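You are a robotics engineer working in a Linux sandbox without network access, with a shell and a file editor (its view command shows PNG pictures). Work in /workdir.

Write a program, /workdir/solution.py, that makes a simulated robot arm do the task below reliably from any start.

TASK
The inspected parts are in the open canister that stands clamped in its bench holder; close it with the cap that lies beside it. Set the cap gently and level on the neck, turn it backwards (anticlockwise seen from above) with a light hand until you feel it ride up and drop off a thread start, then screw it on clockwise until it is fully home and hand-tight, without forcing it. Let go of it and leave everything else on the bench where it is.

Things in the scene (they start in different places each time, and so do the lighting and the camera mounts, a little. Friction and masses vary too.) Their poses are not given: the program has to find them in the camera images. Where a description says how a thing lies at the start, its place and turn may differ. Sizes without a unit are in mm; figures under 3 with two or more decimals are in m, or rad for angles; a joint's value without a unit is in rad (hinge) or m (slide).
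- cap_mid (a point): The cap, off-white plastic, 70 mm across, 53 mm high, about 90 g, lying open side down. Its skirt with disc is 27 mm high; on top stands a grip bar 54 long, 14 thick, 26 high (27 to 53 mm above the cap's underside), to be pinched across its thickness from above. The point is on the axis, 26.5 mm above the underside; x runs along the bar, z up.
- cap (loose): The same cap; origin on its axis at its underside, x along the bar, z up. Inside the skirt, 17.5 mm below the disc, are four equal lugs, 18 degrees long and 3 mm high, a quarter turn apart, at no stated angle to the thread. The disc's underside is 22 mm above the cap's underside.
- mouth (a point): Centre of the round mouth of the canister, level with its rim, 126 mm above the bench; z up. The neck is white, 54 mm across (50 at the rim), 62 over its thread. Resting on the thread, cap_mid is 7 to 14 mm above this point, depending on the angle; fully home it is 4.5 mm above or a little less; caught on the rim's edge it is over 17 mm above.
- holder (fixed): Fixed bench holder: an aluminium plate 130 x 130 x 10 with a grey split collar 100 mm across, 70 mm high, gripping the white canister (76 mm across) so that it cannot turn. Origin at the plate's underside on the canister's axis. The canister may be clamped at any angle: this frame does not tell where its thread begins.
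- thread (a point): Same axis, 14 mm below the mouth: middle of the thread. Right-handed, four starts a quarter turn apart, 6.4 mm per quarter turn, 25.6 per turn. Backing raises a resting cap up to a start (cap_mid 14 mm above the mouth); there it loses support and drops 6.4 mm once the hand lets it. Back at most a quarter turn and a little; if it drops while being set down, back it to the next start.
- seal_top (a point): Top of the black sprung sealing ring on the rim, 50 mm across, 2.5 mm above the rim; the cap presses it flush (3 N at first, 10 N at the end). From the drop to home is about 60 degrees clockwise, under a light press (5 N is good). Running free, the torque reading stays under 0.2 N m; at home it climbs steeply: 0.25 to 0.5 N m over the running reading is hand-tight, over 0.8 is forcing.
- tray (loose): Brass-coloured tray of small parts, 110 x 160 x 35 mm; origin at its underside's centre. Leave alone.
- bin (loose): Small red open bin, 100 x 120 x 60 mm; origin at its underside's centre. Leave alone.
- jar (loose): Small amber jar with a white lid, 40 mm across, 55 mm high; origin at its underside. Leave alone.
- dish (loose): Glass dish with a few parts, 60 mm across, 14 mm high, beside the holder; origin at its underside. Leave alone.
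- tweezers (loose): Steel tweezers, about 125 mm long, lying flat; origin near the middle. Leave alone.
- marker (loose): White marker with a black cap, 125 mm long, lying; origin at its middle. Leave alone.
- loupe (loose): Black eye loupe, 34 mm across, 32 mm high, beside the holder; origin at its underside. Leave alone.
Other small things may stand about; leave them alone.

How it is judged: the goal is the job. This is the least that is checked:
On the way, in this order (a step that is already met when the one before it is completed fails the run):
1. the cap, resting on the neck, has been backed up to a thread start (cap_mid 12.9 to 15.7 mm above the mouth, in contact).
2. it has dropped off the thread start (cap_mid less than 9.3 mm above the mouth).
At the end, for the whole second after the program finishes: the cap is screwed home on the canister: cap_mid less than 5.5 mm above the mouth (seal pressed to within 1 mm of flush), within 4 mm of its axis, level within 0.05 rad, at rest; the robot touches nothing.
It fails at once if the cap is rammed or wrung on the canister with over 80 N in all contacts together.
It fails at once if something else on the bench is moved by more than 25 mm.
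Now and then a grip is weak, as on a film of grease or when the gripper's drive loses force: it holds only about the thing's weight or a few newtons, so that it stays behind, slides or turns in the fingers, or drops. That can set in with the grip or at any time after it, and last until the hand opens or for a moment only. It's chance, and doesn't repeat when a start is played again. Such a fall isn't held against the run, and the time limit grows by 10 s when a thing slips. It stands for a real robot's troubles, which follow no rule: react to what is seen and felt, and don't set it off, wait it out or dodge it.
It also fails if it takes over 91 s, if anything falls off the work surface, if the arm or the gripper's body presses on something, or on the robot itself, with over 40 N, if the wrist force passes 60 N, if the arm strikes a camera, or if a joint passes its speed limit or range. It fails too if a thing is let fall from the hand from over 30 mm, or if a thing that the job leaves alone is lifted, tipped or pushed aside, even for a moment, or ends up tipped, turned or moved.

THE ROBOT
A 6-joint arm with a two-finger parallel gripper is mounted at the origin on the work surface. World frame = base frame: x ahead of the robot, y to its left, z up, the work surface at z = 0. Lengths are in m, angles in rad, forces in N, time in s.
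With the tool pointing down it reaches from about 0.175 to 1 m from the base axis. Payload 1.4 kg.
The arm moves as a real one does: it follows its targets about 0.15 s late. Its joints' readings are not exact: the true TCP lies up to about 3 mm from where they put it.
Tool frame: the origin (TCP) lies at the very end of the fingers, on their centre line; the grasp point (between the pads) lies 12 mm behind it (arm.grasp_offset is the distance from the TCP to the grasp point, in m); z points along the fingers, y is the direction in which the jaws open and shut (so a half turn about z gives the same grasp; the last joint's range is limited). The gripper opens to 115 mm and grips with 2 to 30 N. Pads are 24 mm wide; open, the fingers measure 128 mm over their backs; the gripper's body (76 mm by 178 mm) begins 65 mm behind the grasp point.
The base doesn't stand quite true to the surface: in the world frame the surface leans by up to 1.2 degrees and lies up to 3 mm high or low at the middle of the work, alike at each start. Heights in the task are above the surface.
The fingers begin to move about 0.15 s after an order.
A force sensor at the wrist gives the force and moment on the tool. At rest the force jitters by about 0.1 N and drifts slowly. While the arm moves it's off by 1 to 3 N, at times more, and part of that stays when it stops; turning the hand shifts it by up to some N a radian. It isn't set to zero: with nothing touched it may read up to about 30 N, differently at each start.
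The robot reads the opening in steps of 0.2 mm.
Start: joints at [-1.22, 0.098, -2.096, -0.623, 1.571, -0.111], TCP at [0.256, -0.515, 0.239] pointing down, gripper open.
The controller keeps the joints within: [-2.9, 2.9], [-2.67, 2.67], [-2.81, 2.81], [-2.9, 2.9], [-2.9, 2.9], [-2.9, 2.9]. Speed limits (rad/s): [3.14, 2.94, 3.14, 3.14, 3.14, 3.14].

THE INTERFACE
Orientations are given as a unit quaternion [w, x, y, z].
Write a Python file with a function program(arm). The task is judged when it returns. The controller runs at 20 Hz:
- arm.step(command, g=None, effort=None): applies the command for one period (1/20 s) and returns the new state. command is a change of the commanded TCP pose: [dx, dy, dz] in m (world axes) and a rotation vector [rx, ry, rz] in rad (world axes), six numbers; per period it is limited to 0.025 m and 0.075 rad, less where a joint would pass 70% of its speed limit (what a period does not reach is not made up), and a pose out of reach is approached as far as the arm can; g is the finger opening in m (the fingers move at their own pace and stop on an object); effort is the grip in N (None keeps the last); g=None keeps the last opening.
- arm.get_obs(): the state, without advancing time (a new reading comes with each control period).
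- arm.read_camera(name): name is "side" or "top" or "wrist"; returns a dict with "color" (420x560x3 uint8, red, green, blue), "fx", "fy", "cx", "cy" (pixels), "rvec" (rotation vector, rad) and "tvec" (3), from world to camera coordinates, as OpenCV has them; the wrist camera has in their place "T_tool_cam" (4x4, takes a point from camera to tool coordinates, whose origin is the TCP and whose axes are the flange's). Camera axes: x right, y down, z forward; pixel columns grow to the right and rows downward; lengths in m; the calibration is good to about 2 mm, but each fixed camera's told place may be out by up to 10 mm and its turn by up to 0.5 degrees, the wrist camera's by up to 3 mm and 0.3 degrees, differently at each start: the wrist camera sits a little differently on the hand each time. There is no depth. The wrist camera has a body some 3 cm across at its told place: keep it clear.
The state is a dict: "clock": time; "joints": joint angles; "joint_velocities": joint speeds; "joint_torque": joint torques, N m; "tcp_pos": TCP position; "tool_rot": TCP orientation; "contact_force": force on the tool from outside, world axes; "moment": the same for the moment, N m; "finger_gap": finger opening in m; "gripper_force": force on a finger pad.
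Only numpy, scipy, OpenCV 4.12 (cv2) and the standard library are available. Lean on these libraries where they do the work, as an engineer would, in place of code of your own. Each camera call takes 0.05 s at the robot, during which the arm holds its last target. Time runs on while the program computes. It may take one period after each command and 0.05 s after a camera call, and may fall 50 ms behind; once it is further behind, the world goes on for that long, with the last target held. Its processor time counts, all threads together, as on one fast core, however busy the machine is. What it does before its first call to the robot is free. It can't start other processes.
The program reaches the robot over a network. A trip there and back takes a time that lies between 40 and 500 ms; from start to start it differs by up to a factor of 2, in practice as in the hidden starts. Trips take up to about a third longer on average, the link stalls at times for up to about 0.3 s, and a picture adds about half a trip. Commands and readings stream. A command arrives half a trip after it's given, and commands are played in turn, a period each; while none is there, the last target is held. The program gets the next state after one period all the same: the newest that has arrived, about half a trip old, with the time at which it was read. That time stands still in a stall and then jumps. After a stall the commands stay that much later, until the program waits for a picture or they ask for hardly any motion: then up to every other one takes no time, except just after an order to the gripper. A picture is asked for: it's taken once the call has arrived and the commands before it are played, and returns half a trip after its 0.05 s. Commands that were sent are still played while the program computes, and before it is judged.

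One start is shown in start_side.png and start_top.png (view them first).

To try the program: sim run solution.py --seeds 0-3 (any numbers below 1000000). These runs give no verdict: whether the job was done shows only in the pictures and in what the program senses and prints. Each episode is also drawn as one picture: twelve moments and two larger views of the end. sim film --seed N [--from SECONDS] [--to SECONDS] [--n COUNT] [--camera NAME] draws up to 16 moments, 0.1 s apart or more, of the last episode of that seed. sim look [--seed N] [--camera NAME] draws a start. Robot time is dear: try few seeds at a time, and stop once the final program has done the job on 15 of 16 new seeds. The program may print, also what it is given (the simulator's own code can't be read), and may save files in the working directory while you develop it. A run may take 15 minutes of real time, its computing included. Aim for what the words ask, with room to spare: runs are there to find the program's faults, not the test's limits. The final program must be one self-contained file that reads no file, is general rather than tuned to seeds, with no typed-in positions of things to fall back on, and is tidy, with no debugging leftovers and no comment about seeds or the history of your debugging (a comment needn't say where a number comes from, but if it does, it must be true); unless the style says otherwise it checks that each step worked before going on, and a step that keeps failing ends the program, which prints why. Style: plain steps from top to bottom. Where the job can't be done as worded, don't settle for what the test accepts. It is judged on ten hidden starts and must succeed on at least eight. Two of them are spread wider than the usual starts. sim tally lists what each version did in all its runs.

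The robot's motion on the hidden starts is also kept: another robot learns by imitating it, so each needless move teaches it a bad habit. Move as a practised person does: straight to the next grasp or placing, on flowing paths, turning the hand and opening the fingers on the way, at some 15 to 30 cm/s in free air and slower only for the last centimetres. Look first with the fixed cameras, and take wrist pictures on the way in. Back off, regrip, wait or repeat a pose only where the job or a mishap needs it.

View /workdir/start_side.png

View /workdir/start_top.png

```bash
cd /workdir; ls -la; sim --help; sim run --help; sim look --help; sim film --help; nproc; python3 -V
```

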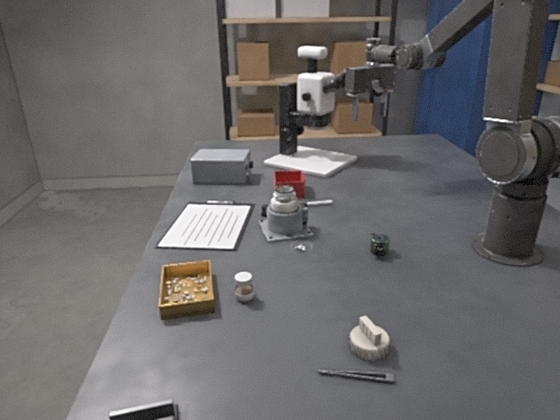

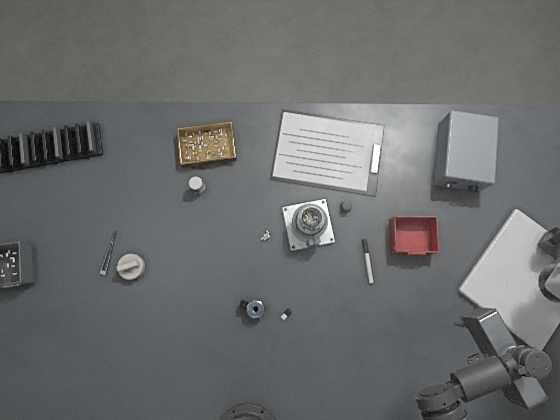

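```text
total 632
drwxr-xr-x  3 agent agent   4096 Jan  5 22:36 .
drwxr-xr-x 23 root  root    4096 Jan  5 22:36 ..
drwxr-xr-x  2 agent agent   4096 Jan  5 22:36 pics
-rw-r--r--  1 agent agent 331988 Jan  1  1970 start_side.png
-rw-r--r--  1 agent agent 296119 Jan  1  1970 start_top.png
usage: sim [-h] {run,look,film,tally} ...

positional arguments:
  {run,look,film,tally}

options:
  -h, --help            show this help message and exit
usage: sim run [-h] [--seeds SEEDS] [--film] program

positional arguments:
  program

options:
  -h, --help     show this help message and exit
  --seeds SEEDS
  --film
usage: sim look [-h] [--seed SEED] [--camera CAMERA]

options:
  -h, --help       show this help message and exit
  --seed SEED
  --camera CAMERA
usage: sim film [-h] [--seed SEED] [--from START] [--to STOP] [--n N]
                [--camera CAMERA]

options:
  -h, --help       show this help message and exit
  --seed SEED
  --from START
  --to STOP
  --n N
  --camera CAMERA
4
Python 3.13.15
```

```bash
cd /workdir; for s in 0 1 2; do sim look --seed $s; done; sim look --seed 1 --camera wrist; ls -la pics; sim tally; python3 -c "import cv2,scipy,numpy;print(cv2.__version__)"; python3 -c "import matplotlib"
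```

```text
picture: /workdir/pics/look_1.png
picture: /workdir/pics/look_2.png
picture: /workdir/pics/look_3.png
picture: /workdir/pics/look_4.png
total 1260
drwxr-xr-x 2 agent agent   4096 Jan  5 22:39 .
drwxr-xr-x 3 agent agent   4096 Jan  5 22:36 ..
-rw-r--r-- 1 agent agent 328084 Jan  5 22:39 look_1.png
-rw-r--r-- 1 agent agent 346932 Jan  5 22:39 look_2.png
-rw-r--r-- 1 agent agent 324867 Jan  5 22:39 look_3.png
-rw-r--r-- 1 agent agent 273382 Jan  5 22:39 look_4.png
no runs yet
4.12.0
Traceback (most recent call last):
  File "<string>", line 1, in <module>
    import matplotlib
ModuleNotFoundError: No module named 'matplotlib'
```

```bash
cd /workdir; mkdir -p data; cat > cap0.py <<'E'
import pickle, os, numpy as np
def program(arm):
    d={n:arm.read_camera(n) for n in ("top","side","wrist")}
    d['obs']=arm.get_obs()
    import hashlib
    h=hashlib.md5(d['top']['color'].tobytes()).hexdigest()[:6]
    pickle.dump(d,open(f'data/s_{h}.pkl','wb'))
    print(h)
    for n in ("top","side","wrist"): print({k:np.round(v,3).tolist() for k,v in d[n].items() if k!='color'})
    print(d['obs'], arm.grasp_offset, dir(arm))
E
time sim run cap0.py --seeds 0-11 > log0.txt; head -c 5000 log0.txt; ls data
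```

```text
seed 0: ran (2.36 s)
  peaks (forces smoothed over 0.04 s; joint_speed as a share of its limit): {'wrist_N': 0.02, 'joint_speed': 0.0}
  printed:
    70559c
    {'fx': 429.994, 'fy': 429.994, 'cx': 282.322, 'cy': 210.788, 'rvec': [2.099, -2.123, 0.196], 'tvec': [-0.091, 0.592, 1.131]}
    {'fx': 429.519, 'fy': 429.519, 'cx': 284.862, 'cy': 209.779, 'rvec': [0.033, 2.605, -1.687], 'tvec': [0.584, 0.129, 1.124]}
    {'fx': 402.534, 'fy': 402.534, 'cx': 276.721, 'cy': 212.398, 'T_tool_cam': [[0.001, -0.969, -0.247, 0.066], [1.0, 0.001, -0.001, 0.008], [0.001, -0.247, 0.969, -0.15], [0.0, 0.0, 0.0, 1.0]]}
    {'clock': 0.9667, 'joints': array([-1.22039506,  0.09857038, -2.09570144, -0.62241743,  1.57080516,
           -0.11140047]), 'joint_velocities': array([ 0.00034197, -0.00019072, -0.00057055, -0.0011353 , -0.00019156,
            0.0006848 ]), 'joint_torque': array([-2.49719801e-01, -1.72401518e+01,  1.52977509e+01, -2.28566740e+00,
           -1.44945659e-02, -1.70443300e-02]), 'tcp_pos': array([ 0.25616214, -0.51467404,  0.23807419]), 'tool_rot': array([-3.30289155e-04,  8.50165110e-01, -5.26515913e-01, -4.13282118e-04]), 'contact_force': array([ 2.38430675,  4.40169333, -7.54298682]), 'moment': array([ 0.13503714, -0.01108191,  0.03542795]), 'gripper_force': 0.0, 'finger_gap': 0.115038} 0.0115 ['IKError', '__class__', '__delattr__', '__dict__', '__dir__', '__doc__', '__eq__', '__format__', '__ge__', '__getattribute__', '__getstate__', '__gt__', '__hash__', '__init__', '__init_subclass__', '__le__', '__lt__', '__module__', '__ne__', '__new__', '__reduce__', '__reduce_ex__', '__repr__', '__setattr__', '__sizeof__', '__str__', '__subclasshook__', '__weakref__', 'get_obs', 'grasp_offset', 'read_camera', 'step']
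seed 1: ran (2.39 s)
  peaks (forces smoothed over 0.04 s; joint_speed as a share of its limit): {'wrist_N': 0.02, 'joint_speed': 0.0}
  printed:
    63f484
    {'fx': 429.994, 'fy': 429.994, 'cx': 282.322, 'cy': 210.788, 'rvec': [2.056, -2.148, 0.193], 'tvec': [-0.052, 0.585, 1.148]}
    {'fx': 429.519, 'fy': 429.519, 'cx': 284.862, 'cy': 209.779, 'rvec': [0.098, 2.627, -1.689], 'tvec': [0.583, 0.102, 1.146]}
    {'fx': 402.534, 'fy': 402.534, 'cx': 276.721, 'cy': 212.398, 'T_tool_cam': [[0.001, -0.969, -0.247, 0.066], [1.0, 0.001, -0.001, 0.008], [0.001, -0.247, 0.969, -0.15], [0.0, 0.0, 0.0, 1.0]]}
    {'clock': 0.9833, 'joints': array([-1.22039283,  0.0985706 , -2.09570147, -0.62241579,  1.57080462,
           -0.11140045]), 'joint_velocities': array([-1.63963905e-03, -3.79369671e-04,  4.07341292e-04,  4.74011035e-04,
            4.41884959e-05,  2.30784913e-04]), 'joint_torque': array([ -0.21642865, -17.23982049,  15.34788539,  -2.27856158,
            -0.02734179,  -0.018563  ]), 'tcp_pos': array([ 0.25616305, -0.51467316,  0.23807378]), 'tool_rot': array([-3.30660827e-04,  8.50165691e-01, -5.26514973e-01, -4.14191001e-04]), 'contact_force': array([ 0.58237216, -4.38084106, -1.97824032]), 'moment': array([ 0.00358533, -0.00096872,  0.01232876]), 'gripper_force': 0.0, 'finger_gap': 0.115038} 0.0115 ['IKError', '__class__', '__delattr__', '__dict__', '__dir__', '__doc__', '__eq__', '__format__', '__ge__', '__getattribute__', '__getstate__', '__gt__', '__hash__', '__init__', '__init_subclass__', '__le__', '__lt__', '__module__', '__ne__', '__new__', '__reduce__', '__reduce_ex__', '__repr__', '__setattr__', '__sizeof__', '__str__', '__subclasshook__', '__weakref__', 'get_obs', 'grasp_offset', 'read_camera', 'step']
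seed 2: ran (2.29 s)
  peaks (forces smoothed over 0.04 s; joint_speed as a share of its limit): {'wrist_N': 0.02, 'joint_speed': 0.0}
  printed:
    96c135
    {'fx': 429.994, 'fy': 429.994, 'cx': 282.322, 'cy': 210.788, 'rvec': [1.989, -2.229, 0.213], 'tvec': [-0.028, 0.602, 1.154]}
    {'fx': 429.519, 'fy': 429.519, 'cx': 284.862, 'cy': 209.779, 'rvec': [0.037, 2.642, -1.67], 'tvec': [0.602, 0.122, 1.15]}
    {'fx': 402.534, 'fy': 402.534, 'cx': 276.721, 'cy': 212.398, 'T_tool_cam': [[0.001, -0.969, -0.247, 0.066], [1.0, 0.001, -0.001, 0.008], [0.001, -0.247, 0.969, -0.15], [0.0, 0.0, 0.0, 1.0]]}
    {'clock': 0.8667, 'joints': array([-1.2203925 ,  0.09857119, -2.09569973, -0.62242091,  1.57080653,
           -0.11140239]), 'joint_velocities': array([ 6.88502499e-04,  8.46528377e-04,  2.27911428e-05, -2.55101542e-04,
            3.65598269e-04, -1.57467969e-05]), 'joint_torque': array([-2.32373966e-01, -1.72235405e+01,  1.53447164e+01, -2.28243638e+00,
           -1.26960592e-01, -1.57374814e-02]), 'tcp_pos': array([ 0.25616425, -0.5146747 ,  0.23807522]), 'tool_rot': array([-3.29476472e-04,  8.50166291e-01, -5.26514008e-01, -4.11138478e-04]), 'contact_force': array([-0.17265665, -1.68026594, -6.48966457]), 'moment': array([ 0.04551728, -0.0857676 ,  0.0139874 ]), 'gripper_force': 0.0, 'finger_gap': 0.115038} 0.0115 ['IKError', '__class__', '__delattr__', '__dict__', '__dir__', '__doc__', '__eq__', '__format__', '__ge__', '__getattribute__', '__getstate__', '__gt__', '__hash__', '__ins_346648.pkl
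s_63f484.pkl
s_70559c.pkl
s_7f1e32.pkl
s_8335f7.pkl
s_8b9106.pkl
s_96c135.pkl
s_986902.pkl
s_a7a833.pkl
s_d68eee.pkl
s_dad1cd.pkl
s_dd6d6b.pkl

real	0m9.810s
user	0m0.022s
sys	0m0.004s
```

```bash
cd /workdir; python3 - <<'E'
import re,os,pickle,cv2,numpy as np
hs=re.findall(r'printed:\n\s+(\w{6})',open('log0.txt').read())
for i,h in enumerate(hs):
    if os.path.exists(f'data/s_{h}.pkl'): os.rename(f'data/s_{h}.pkl',f'data/s{i}.pkl')
D=[pickle.load(open(f'data/s{i}.pkl','rb')) for i in range(12)]
for n in ('top','side'):
    cv2.imwrite(f'pics/m_{n}.png',np.vstack([np.hstack([D[r*3+c][n]['color'][...,::-1] for c in range(3)]) for r in range(4)]))
for d in D:
    print([np.round(-cv2.Rodrigues(np.array(d[n]['rvec']))[0].T@d[n]['tvec'],3) for n in('top','side')])
E
```

View /workdir/pics/m_top.png

View /workdir/pics/m_side.png

View /workdir/pics/look_4.png

```text
[array([ 0.356, -0.112,  1.224]), array([0.633, 0.949, 0.565])]
[array([ 0.334, -0.1  ,  1.242]), array([0.632, 0.963, 0.58 ])]
[array([ 0.349, -0.085,  1.252]), array([0.63 , 0.969, 0.603])]
[array([ 0.361, -0.102,  1.252]), array([0.612, 0.977, 0.568])]
[array([ 0.336, -0.114,  1.243]), array([0.648, 0.934, 0.595])]
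[array([ 0.346, -0.09 ,  1.232]), array([0.613, 0.959, 0.588])]
[array([ 0.371, -0.115,  1.237]), array([0.631, 0.953, 0.582])]
[array([ 0.33 , -0.112,  1.227]), array([0.613, 0.947, 0.588])]
[array([ 0.368, -0.095,  1.241]), array([0.646, 0.948, 0.607])]
[array([ 0.349, -0.1  ,  1.248]), array([0.645, 0.967, 0.587])]
[array([ 0.373, -0.114,  1.253]), array([0.649, 0.971, 0.607])]
[array([ 0.341, -0.11 ,  1.254]), array([0.641, 0.946, 0.612])]
```

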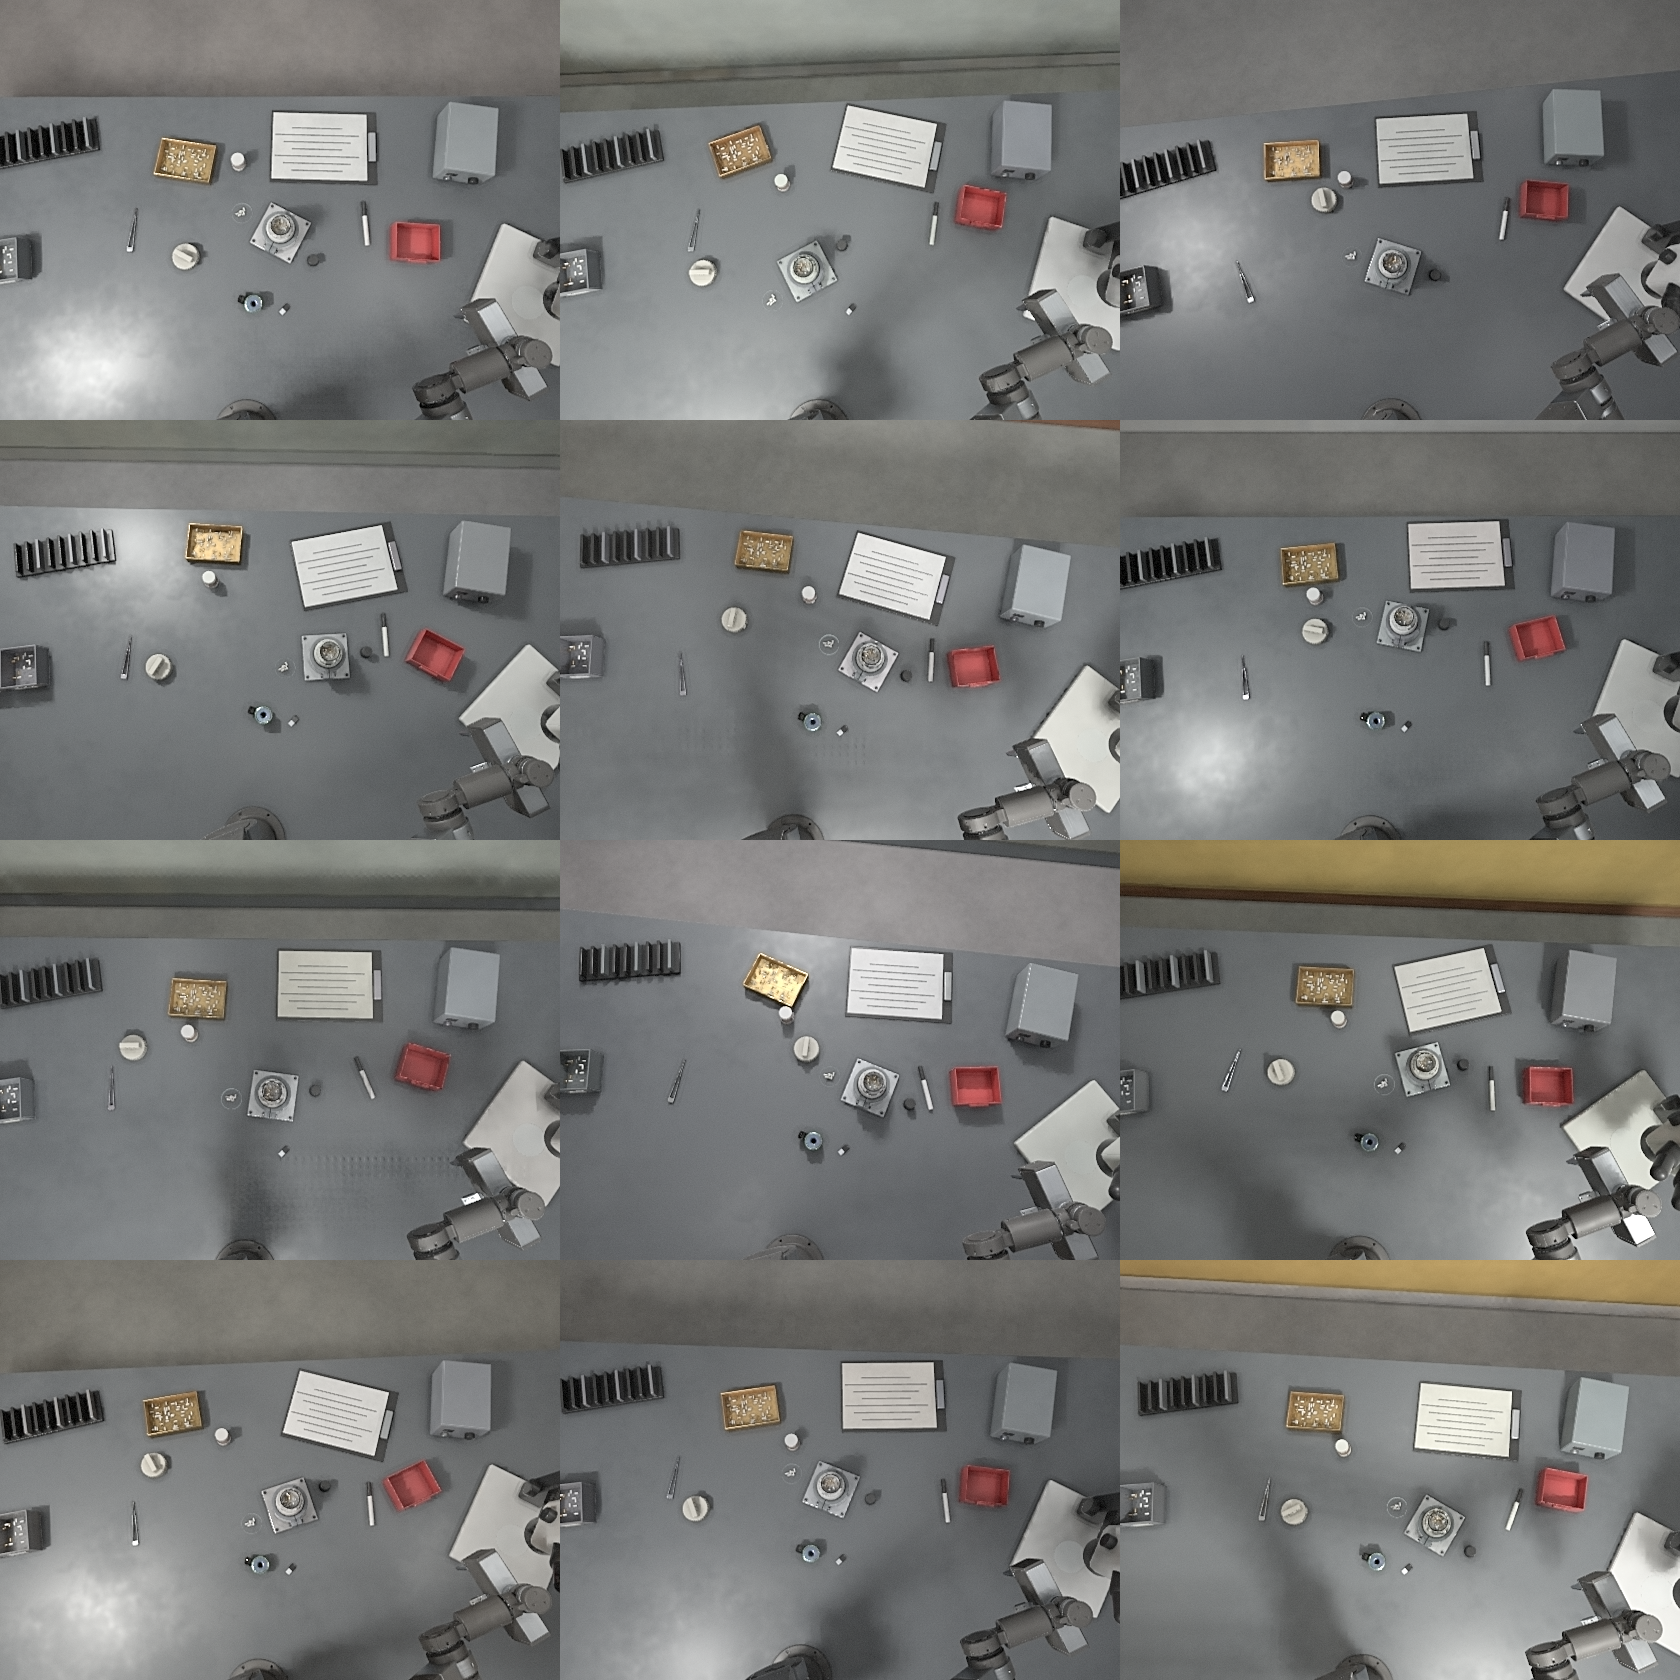

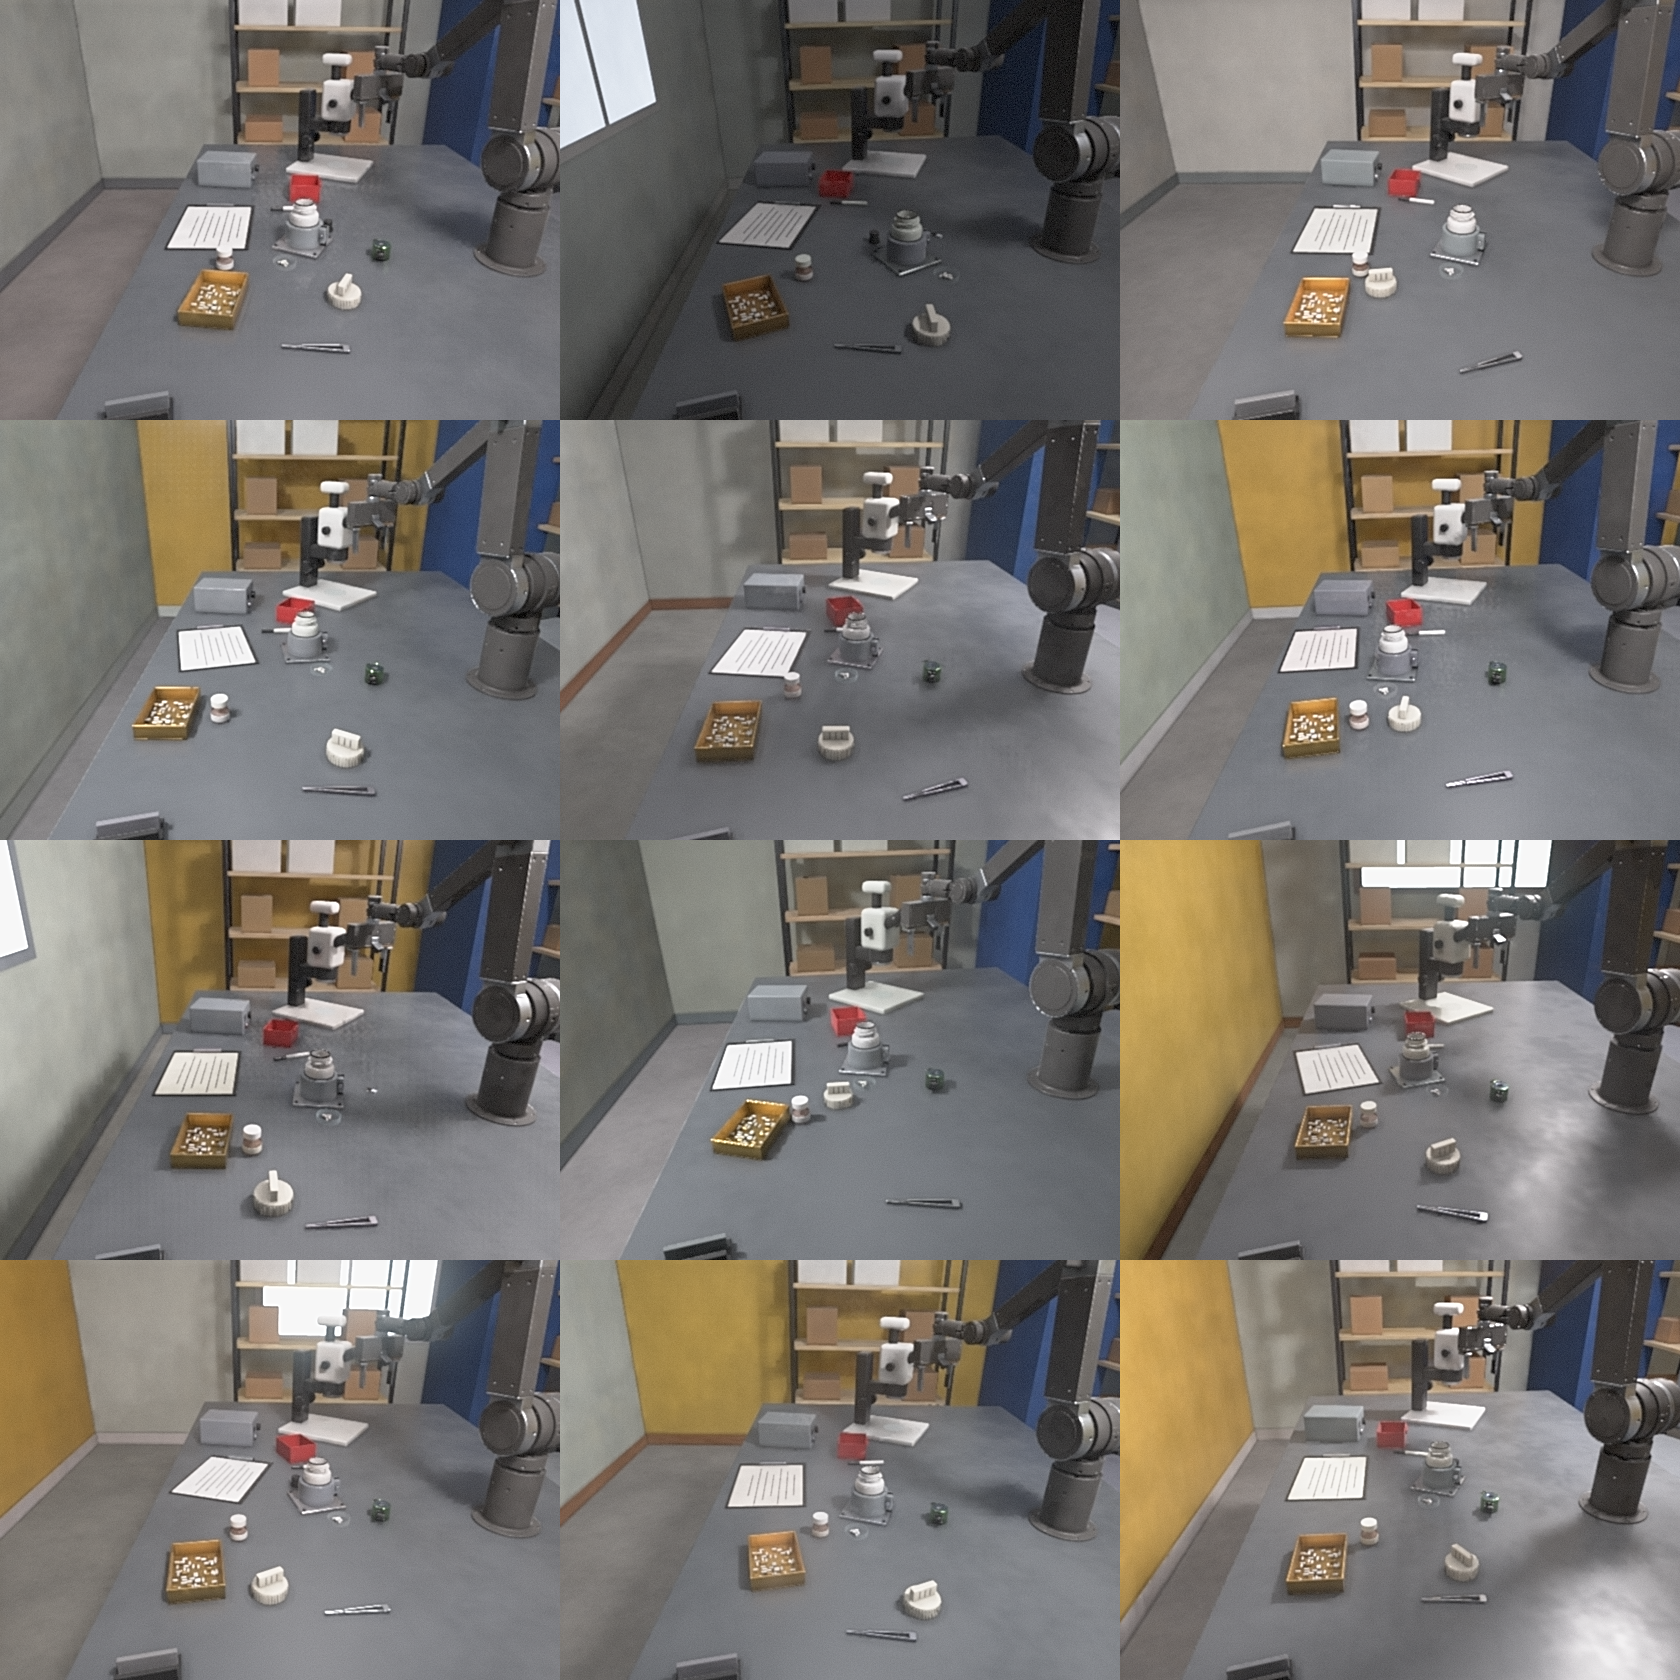

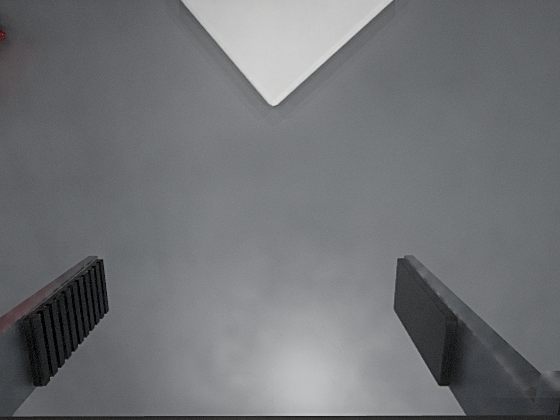

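```bash
cd /workdir; cat > u.py <<'E'
import pickle,cv2,numpy as np
from scipy.spatial.transform import Rotation as Rot
np.set_printoptions(precision=4,suppress=True,linewidth=160)
def load(p): return pickle.load(open(p,'rb'))
def grid(ims,c):
    ims=list(ims)
    while len(ims)%c: ims.append(ims[0]*0)
    return np.vstack([np.hstack(ims[i:i+c]) for i in range(0,len(ims),c)])
E
python3 - <<'E'
from u import *
D=[load(f'data/s{i}.pkl') for i in range(12)]
for d in D[:4]: print(d['wrist']['T_tool_cam'])
L=[(0,'top',187,256),(0,'top',281,230),(0,'side',344,292),(0,'side',303,225),(4,'top',174,199),(4,'top',310,238),(4,'side',276,322),(4,'side',295,218),(8,'top',160,232),(8,'top',303,227),(8,'side',322,317),(8,'side',297,220)]
cv2.imwrite('pics/z.png',grid([cv2.resize(D[i][n]['color'][y-40:y+40,x-40:x+40,::-1],None,fx=5,fy=5,interpolation=cv2.INTER_CUBIC) for i,n,x,y in L],4))
cv2.imwrite('pics/z2.png',grid([cv2.resize(np.hstack([d['wrist']['color'][230:400,0:140,::-1],d['wrist']['color'][230:400,370:510,::-1]]),None,fx=2,fy=2,interpolation=cv2.INTER_CUBIC) for d in D],3))
E
```

View /workdir/pics/z.png

View /workdir/pics/z2.png

```text
[[ 0.0005 -0.969  -0.247   0.0664]
 [ 1.      0.0007 -0.0008  0.008 ]
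 [ 0.001  -0.2469  0.969  -0.1498]
 [ 0.      0.      0.      1.    ]]
[[ 0.0005 -0.969  -0.247   0.0664]
 [ 1.      0.0007 -0.0008  0.0081]
 [ 0.001  -0.2469  0.969  -0.1498]
 [ 0.      0.      0.      1.    ]]
[[ 0.0005 -0.969  -0.247   0.0664]
 [ 1.      0.0007 -0.0008  0.008 ]
 [ 0.001  -0.2469  0.969  -0.1498]
 [ 0.      0.      0.      1.    ]]
[[ 0.0005 -0.969  -0.247   0.0664]
 [ 1.      0.0007 -0.0008  0.008 ]
 [ 0.001  -0.2469  0.969  -0.1498]
 [ 0.      0.      0.      1.    ]]
```

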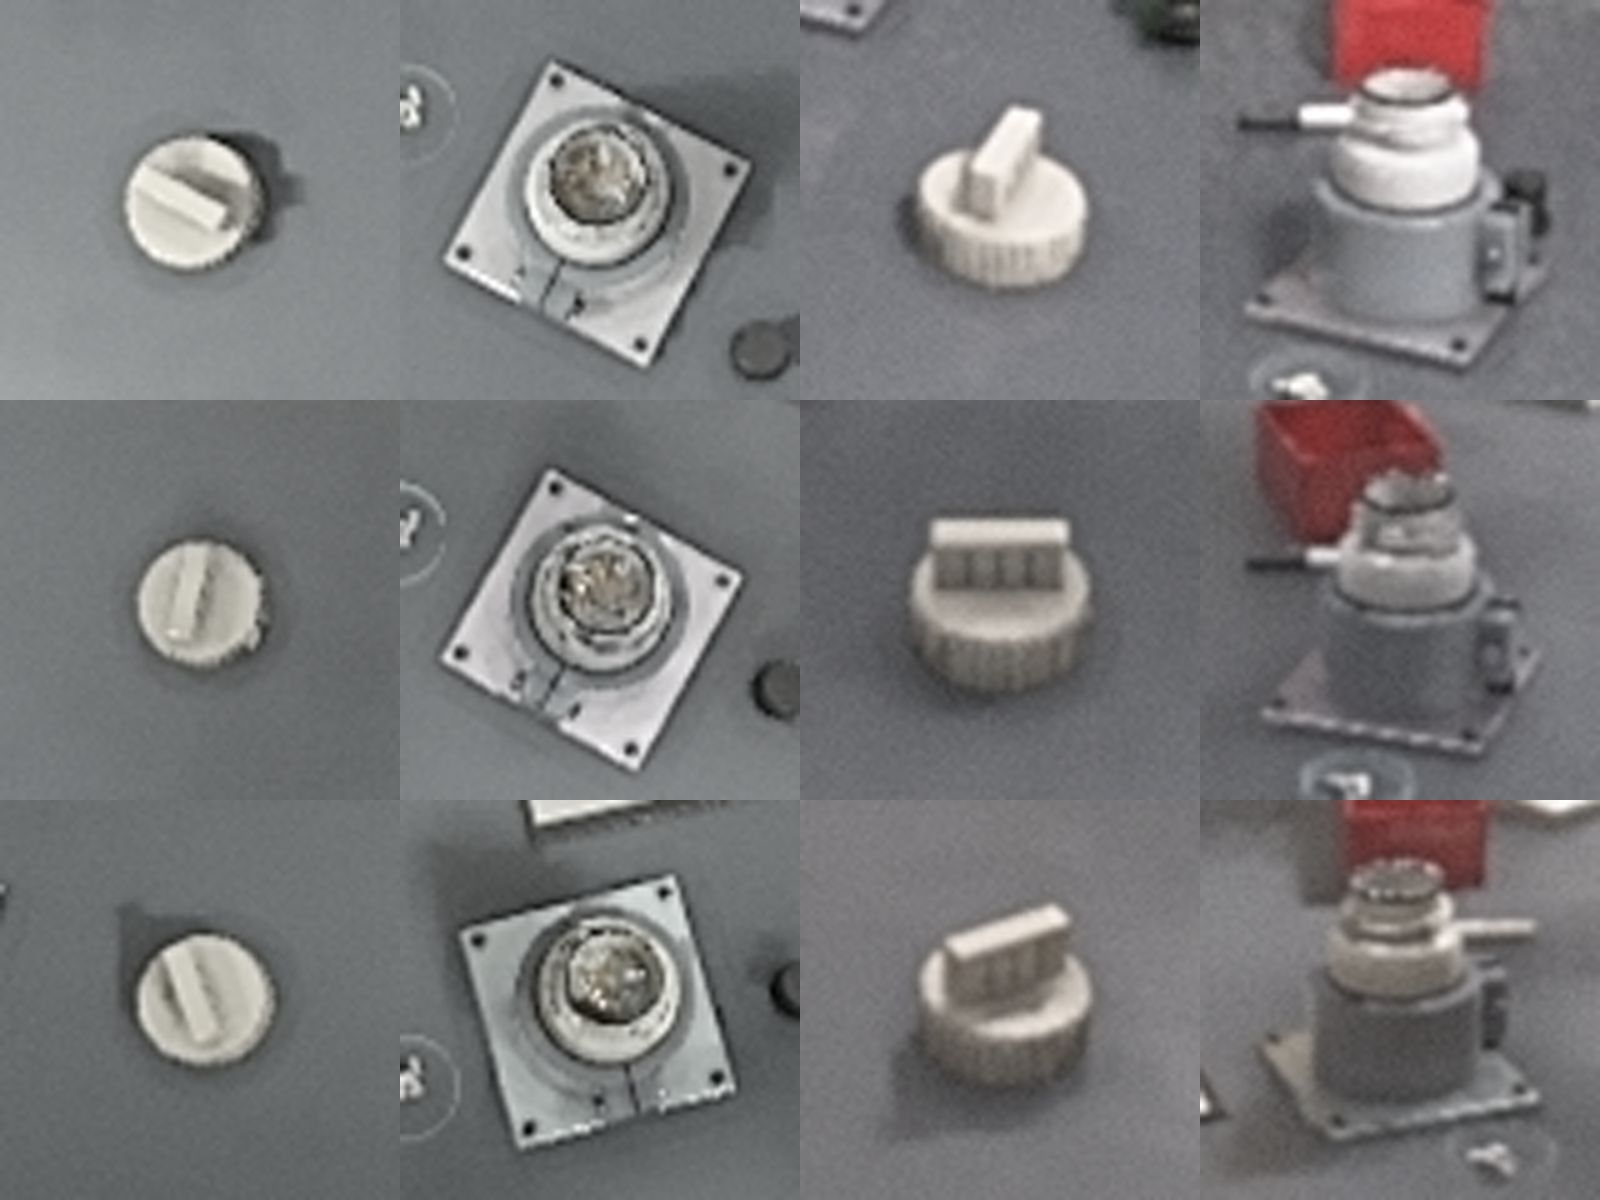

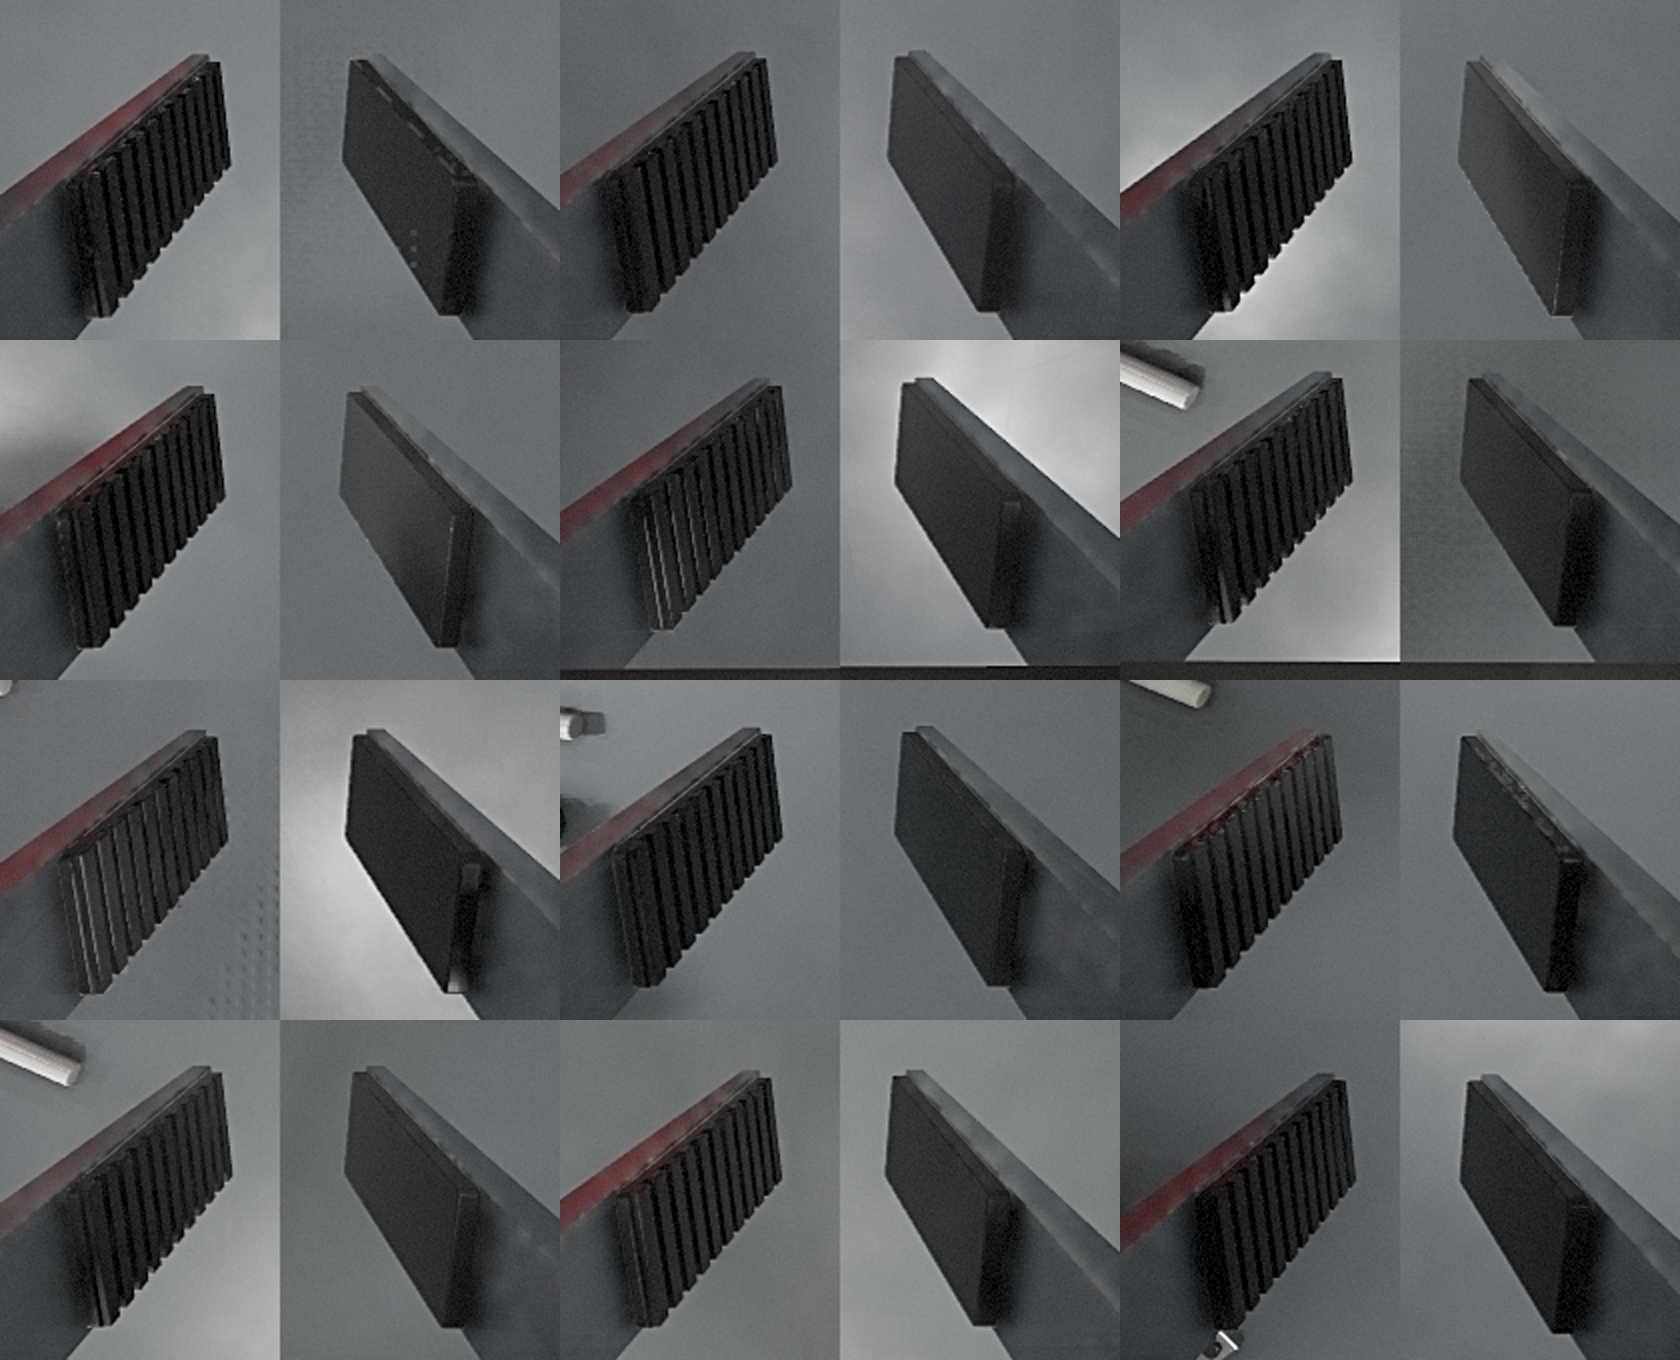

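```bash
cd /workdir; cat > vis.py <<'E'
import cv2
import numpy as np
from scipy.optimize import least_squares
from scipy.spatial.transform import Rotation as Rot

UP = np.array([0.0, 0.0, 1.0])
CAP_R, DISC_TOP, CAP_TOP, CAP_MID = 0.035, 0.027, 0.053, 0.0265
BAR_X, BAR_Y = 0.027, 0.007
MOUTH_Z, PLATE_HALF, PLATE_Z = 0.126, 0.065, 0.010

def unit(v):
    return v / (np.linalg.norm(v, axis=-1, keepdims=True) + 1e-12)

def turn(angle, axis=UP):
    return Rot.from_rotvec(angle * axis)

class View:
    def __init__(self, shot, rot, eye):
        self.color, self.rot, self.eye = shot["color"], rot, eye
        self.focal = np.array([shot["fx"], shot["fy"]])
        self.centre = np.array([shot["cx"], shot["cy"]])
        self.grey = cv2.GaussianBlur(cv2.cvtColor(self.color, cv2.COLOR_RGB2GRAY).astype(np.float32), (0, 0), 0.7)
    def project(self, points):
        local = (points - self.eye) @ self.rot.as_matrix()
        return local[..., :2] / np.maximum(local[..., 2:], 1e-3) * self.focal + self.centre

def sample(image, pixels):
    return cv2.remap(image, pixels.astype(np.float32), None, cv2.INTER_LINEAR, borderMode=cv2.BORDER_REPLICATE)

def fixed_view(shot):
    rot = Rot.from_rotvec(np.ravel(shot["rvec"])).inv()
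    return View(shot, rot, -rot.apply(np.ravel(shot["tvec"])))

CELL = 0.003
GRID = np.stack(np.meshgrid(np.arange(0.12, 0.80, CELL), np.arange(-0.55, 0.55, CELL), indexing="ij"), -1)

def plan_view(view, image, height):
    return sample(image, view.project(np.dstack([GRID, np.full(GRID.shape[:2], height)])))

def edge_field(plan, soft):
    g = (cv2.Sobel(plan, cv2.CV_32F, 1, 0) + 1j * cv2.Sobel(plan, cv2.CV_32F, 0, 1)) / 8
    return g / (np.abs(g) + soft)

def correlate(field, pattern):
    pattern = pattern / np.abs(pattern).sum()
    return cv2.filter2D(field.real, -1, pattern.real) + cv2.filter2D(field.imag, -1, pattern.imag)

def stencil(reach):
    n = int(reach / CELL) + 3
    return np.mgrid[-n:n + 1, -n:n + 1].astype(np.float32) * CELL

def disc(radius):
    return np.clip((radius - np.hypot(*stencil(radius))) / CELL + 0.5, 0, 1)

def square(half, angle):
    z = (lambda x, y: (x + 1j * y) * np.exp(-1j * angle))(*stencil(half * 1.42))
    return np.clip((half - np.maximum(abs(z.real), abs(z.imag))) / CELL + 0.5, 0, 1).astype(np.float32)

def holder_map(top):
    def lines(f): return f * f / (np.abs(f) + 1e-6)
    plate = lines(edge_field(plan_view(top, top.grey, PLATE_Z), 4))
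    s = np.array([correlate(plate, lines(edge_field(square(PLATE_HALF, a), 4))) for a in np.radians(np.arange(0, 90, 5))])
    rings = [correlate(lines(edge_field(plan_view(top, top.grey, z), 4)), lines(edge_field(disc(r), 4))) for r, z in ((.05,.07),(.038,.09))]
    return s.max(0) + 0.5*np.mean(rings,0), s.argmax(0)*5

def cap_map(top):
    rim = correlate(edge_field(plan_view(top, top.grey, DISC_TOP-.004), 4), edge_field(disc(CAP_R), 4))
    return rim
E
python3 - <<'E'
from u import *; from vis import *; import time
cv2.setNumThreads(1)
def peaks(m):
    m=m.copy();o=[]
    for k in range(3):
        i=np.unravel_index(m.argmax(),m.shape);o.append((GRID[i].round(3).tolist(),round(float(m[i]),2)));cv2.circle(m,(int(i[1]),int(i[0])),15,-1,-1)
    return o
for i in range(12):
    d=load(f'data/s{i}.pkl');t=time.time();top=fixed_view(d['top']);h,_=holder_map(top);c=cap_map(top)
    print(i,round(time.time()-t,2),peaks(h),'\n   ',peaks(c))
E
```

```text
0 0.25 [([0.54, -0.091], 0.98), ([0.498, -0.475], 0.56), ([0.762, -0.133], 0.47)] 
    [([0.474, 0.176], 0.83), ([0.507, -0.475], 0.49), ([0.717, -0.31], 0.47)]
1 0.23 [([0.423, 0.032], 1.03), ([0.735, -0.274], 0.42), ([0.795, 0.182], 0.4)] 
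    [([0.429, 0.329], 0.84), ([0.423, 0.041], 0.46), ([0.687, -0.295], 0.44)]
2 0.21 [([0.45, -0.049], 0.9), ([0.798, 0.206], 0.56), ([0.759, -0.106], 0.45)] 
    [([0.666, 0.131], 0.82), ([0.723, -0.07], 0.46), ([0.711, -0.283], 0.45)]
3 0.21 [([0.504, -0.199], 1.02), ([0.504, -0.52], 0.45), ([0.759, -0.334], 0.43)] 
    [([0.465, 0.284], 0.83), ([0.684, -0.16], 0.47), ([0.729, -0.367], 0.45)]
4 0.21 [([0.513, -0.157], 1.05), ([0.51, -0.439], 0.46), ([0.759, -0.127], 0.45)] 
    [([0.6, 0.245], 0.85), ([0.729, -0.094], 0.46), ([0.525, -0.451], 0.45)]
5 0.21 [([0.603, -0.097], 0.86), ([0.783, -0.334], 0.42), ([0.783, -0.187], 0.41)] 
    [([0.591, 0.158], 0.86), ([0.747, -0.361], 0.46), ([0.744, -0.154], 0.44)]
6 0.2 [([0.471, -0.073], 1.04), ([0.765, -0.298], 0.43), ([0.765, -0.148], 0.42)] 
    [([0.603, 0.335], 0.8), ([0.729, -0.328], 0.47), ([0.75, 0.107], 0.44)]
7 0.21 [([0.501, -0.16], 1.06), ([0.522, -0.46], 0.45), ([0.789, -0.283], 0.41)] 
    [([0.588, 0.032], 0.85), ([0.75, 0.116], 0.49), ([0.75, -0.313], 0.46)]
8 0.2 [([0.546, -0.166], 1.02), ([0.798, 0.149], 0.58), ([0.735, -0.175], 0.45)] 
    [([0.525, 0.239], 0.85), ([0.552, -0.178], 0.47), ([0.504, -0.145], 0.44)]
9 0.21 [([0.51, -0.103], 0.95), ([0.537, -0.469], 0.43), ([0.726, -0.316], 0.41)] 
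    [([0.648, 0.29], 0.8), ([0.681, -0.334], 0.46), ([0.747, -0.136], 0.43)]
10 0.2 [([0.519, -0.067], 1.01), ([0.765, -0.16], 0.42), ([0.774, -0.307], 0.42)] 
    [([0.453, 0.32], 0.84), ([0.525, -0.061], 0.47), ([0.735, -0.34], 0.43)]
11 0.21 [([0.438, -0.175], 0.94), ([0.72, -0.319], 0.48), ([0.726, -0.172], 0.47)] 
    [([0.45, 0.233], 0.82), ([0.69, -0.139], 0.46), ([0.681, -0.349], 0.44)]
```

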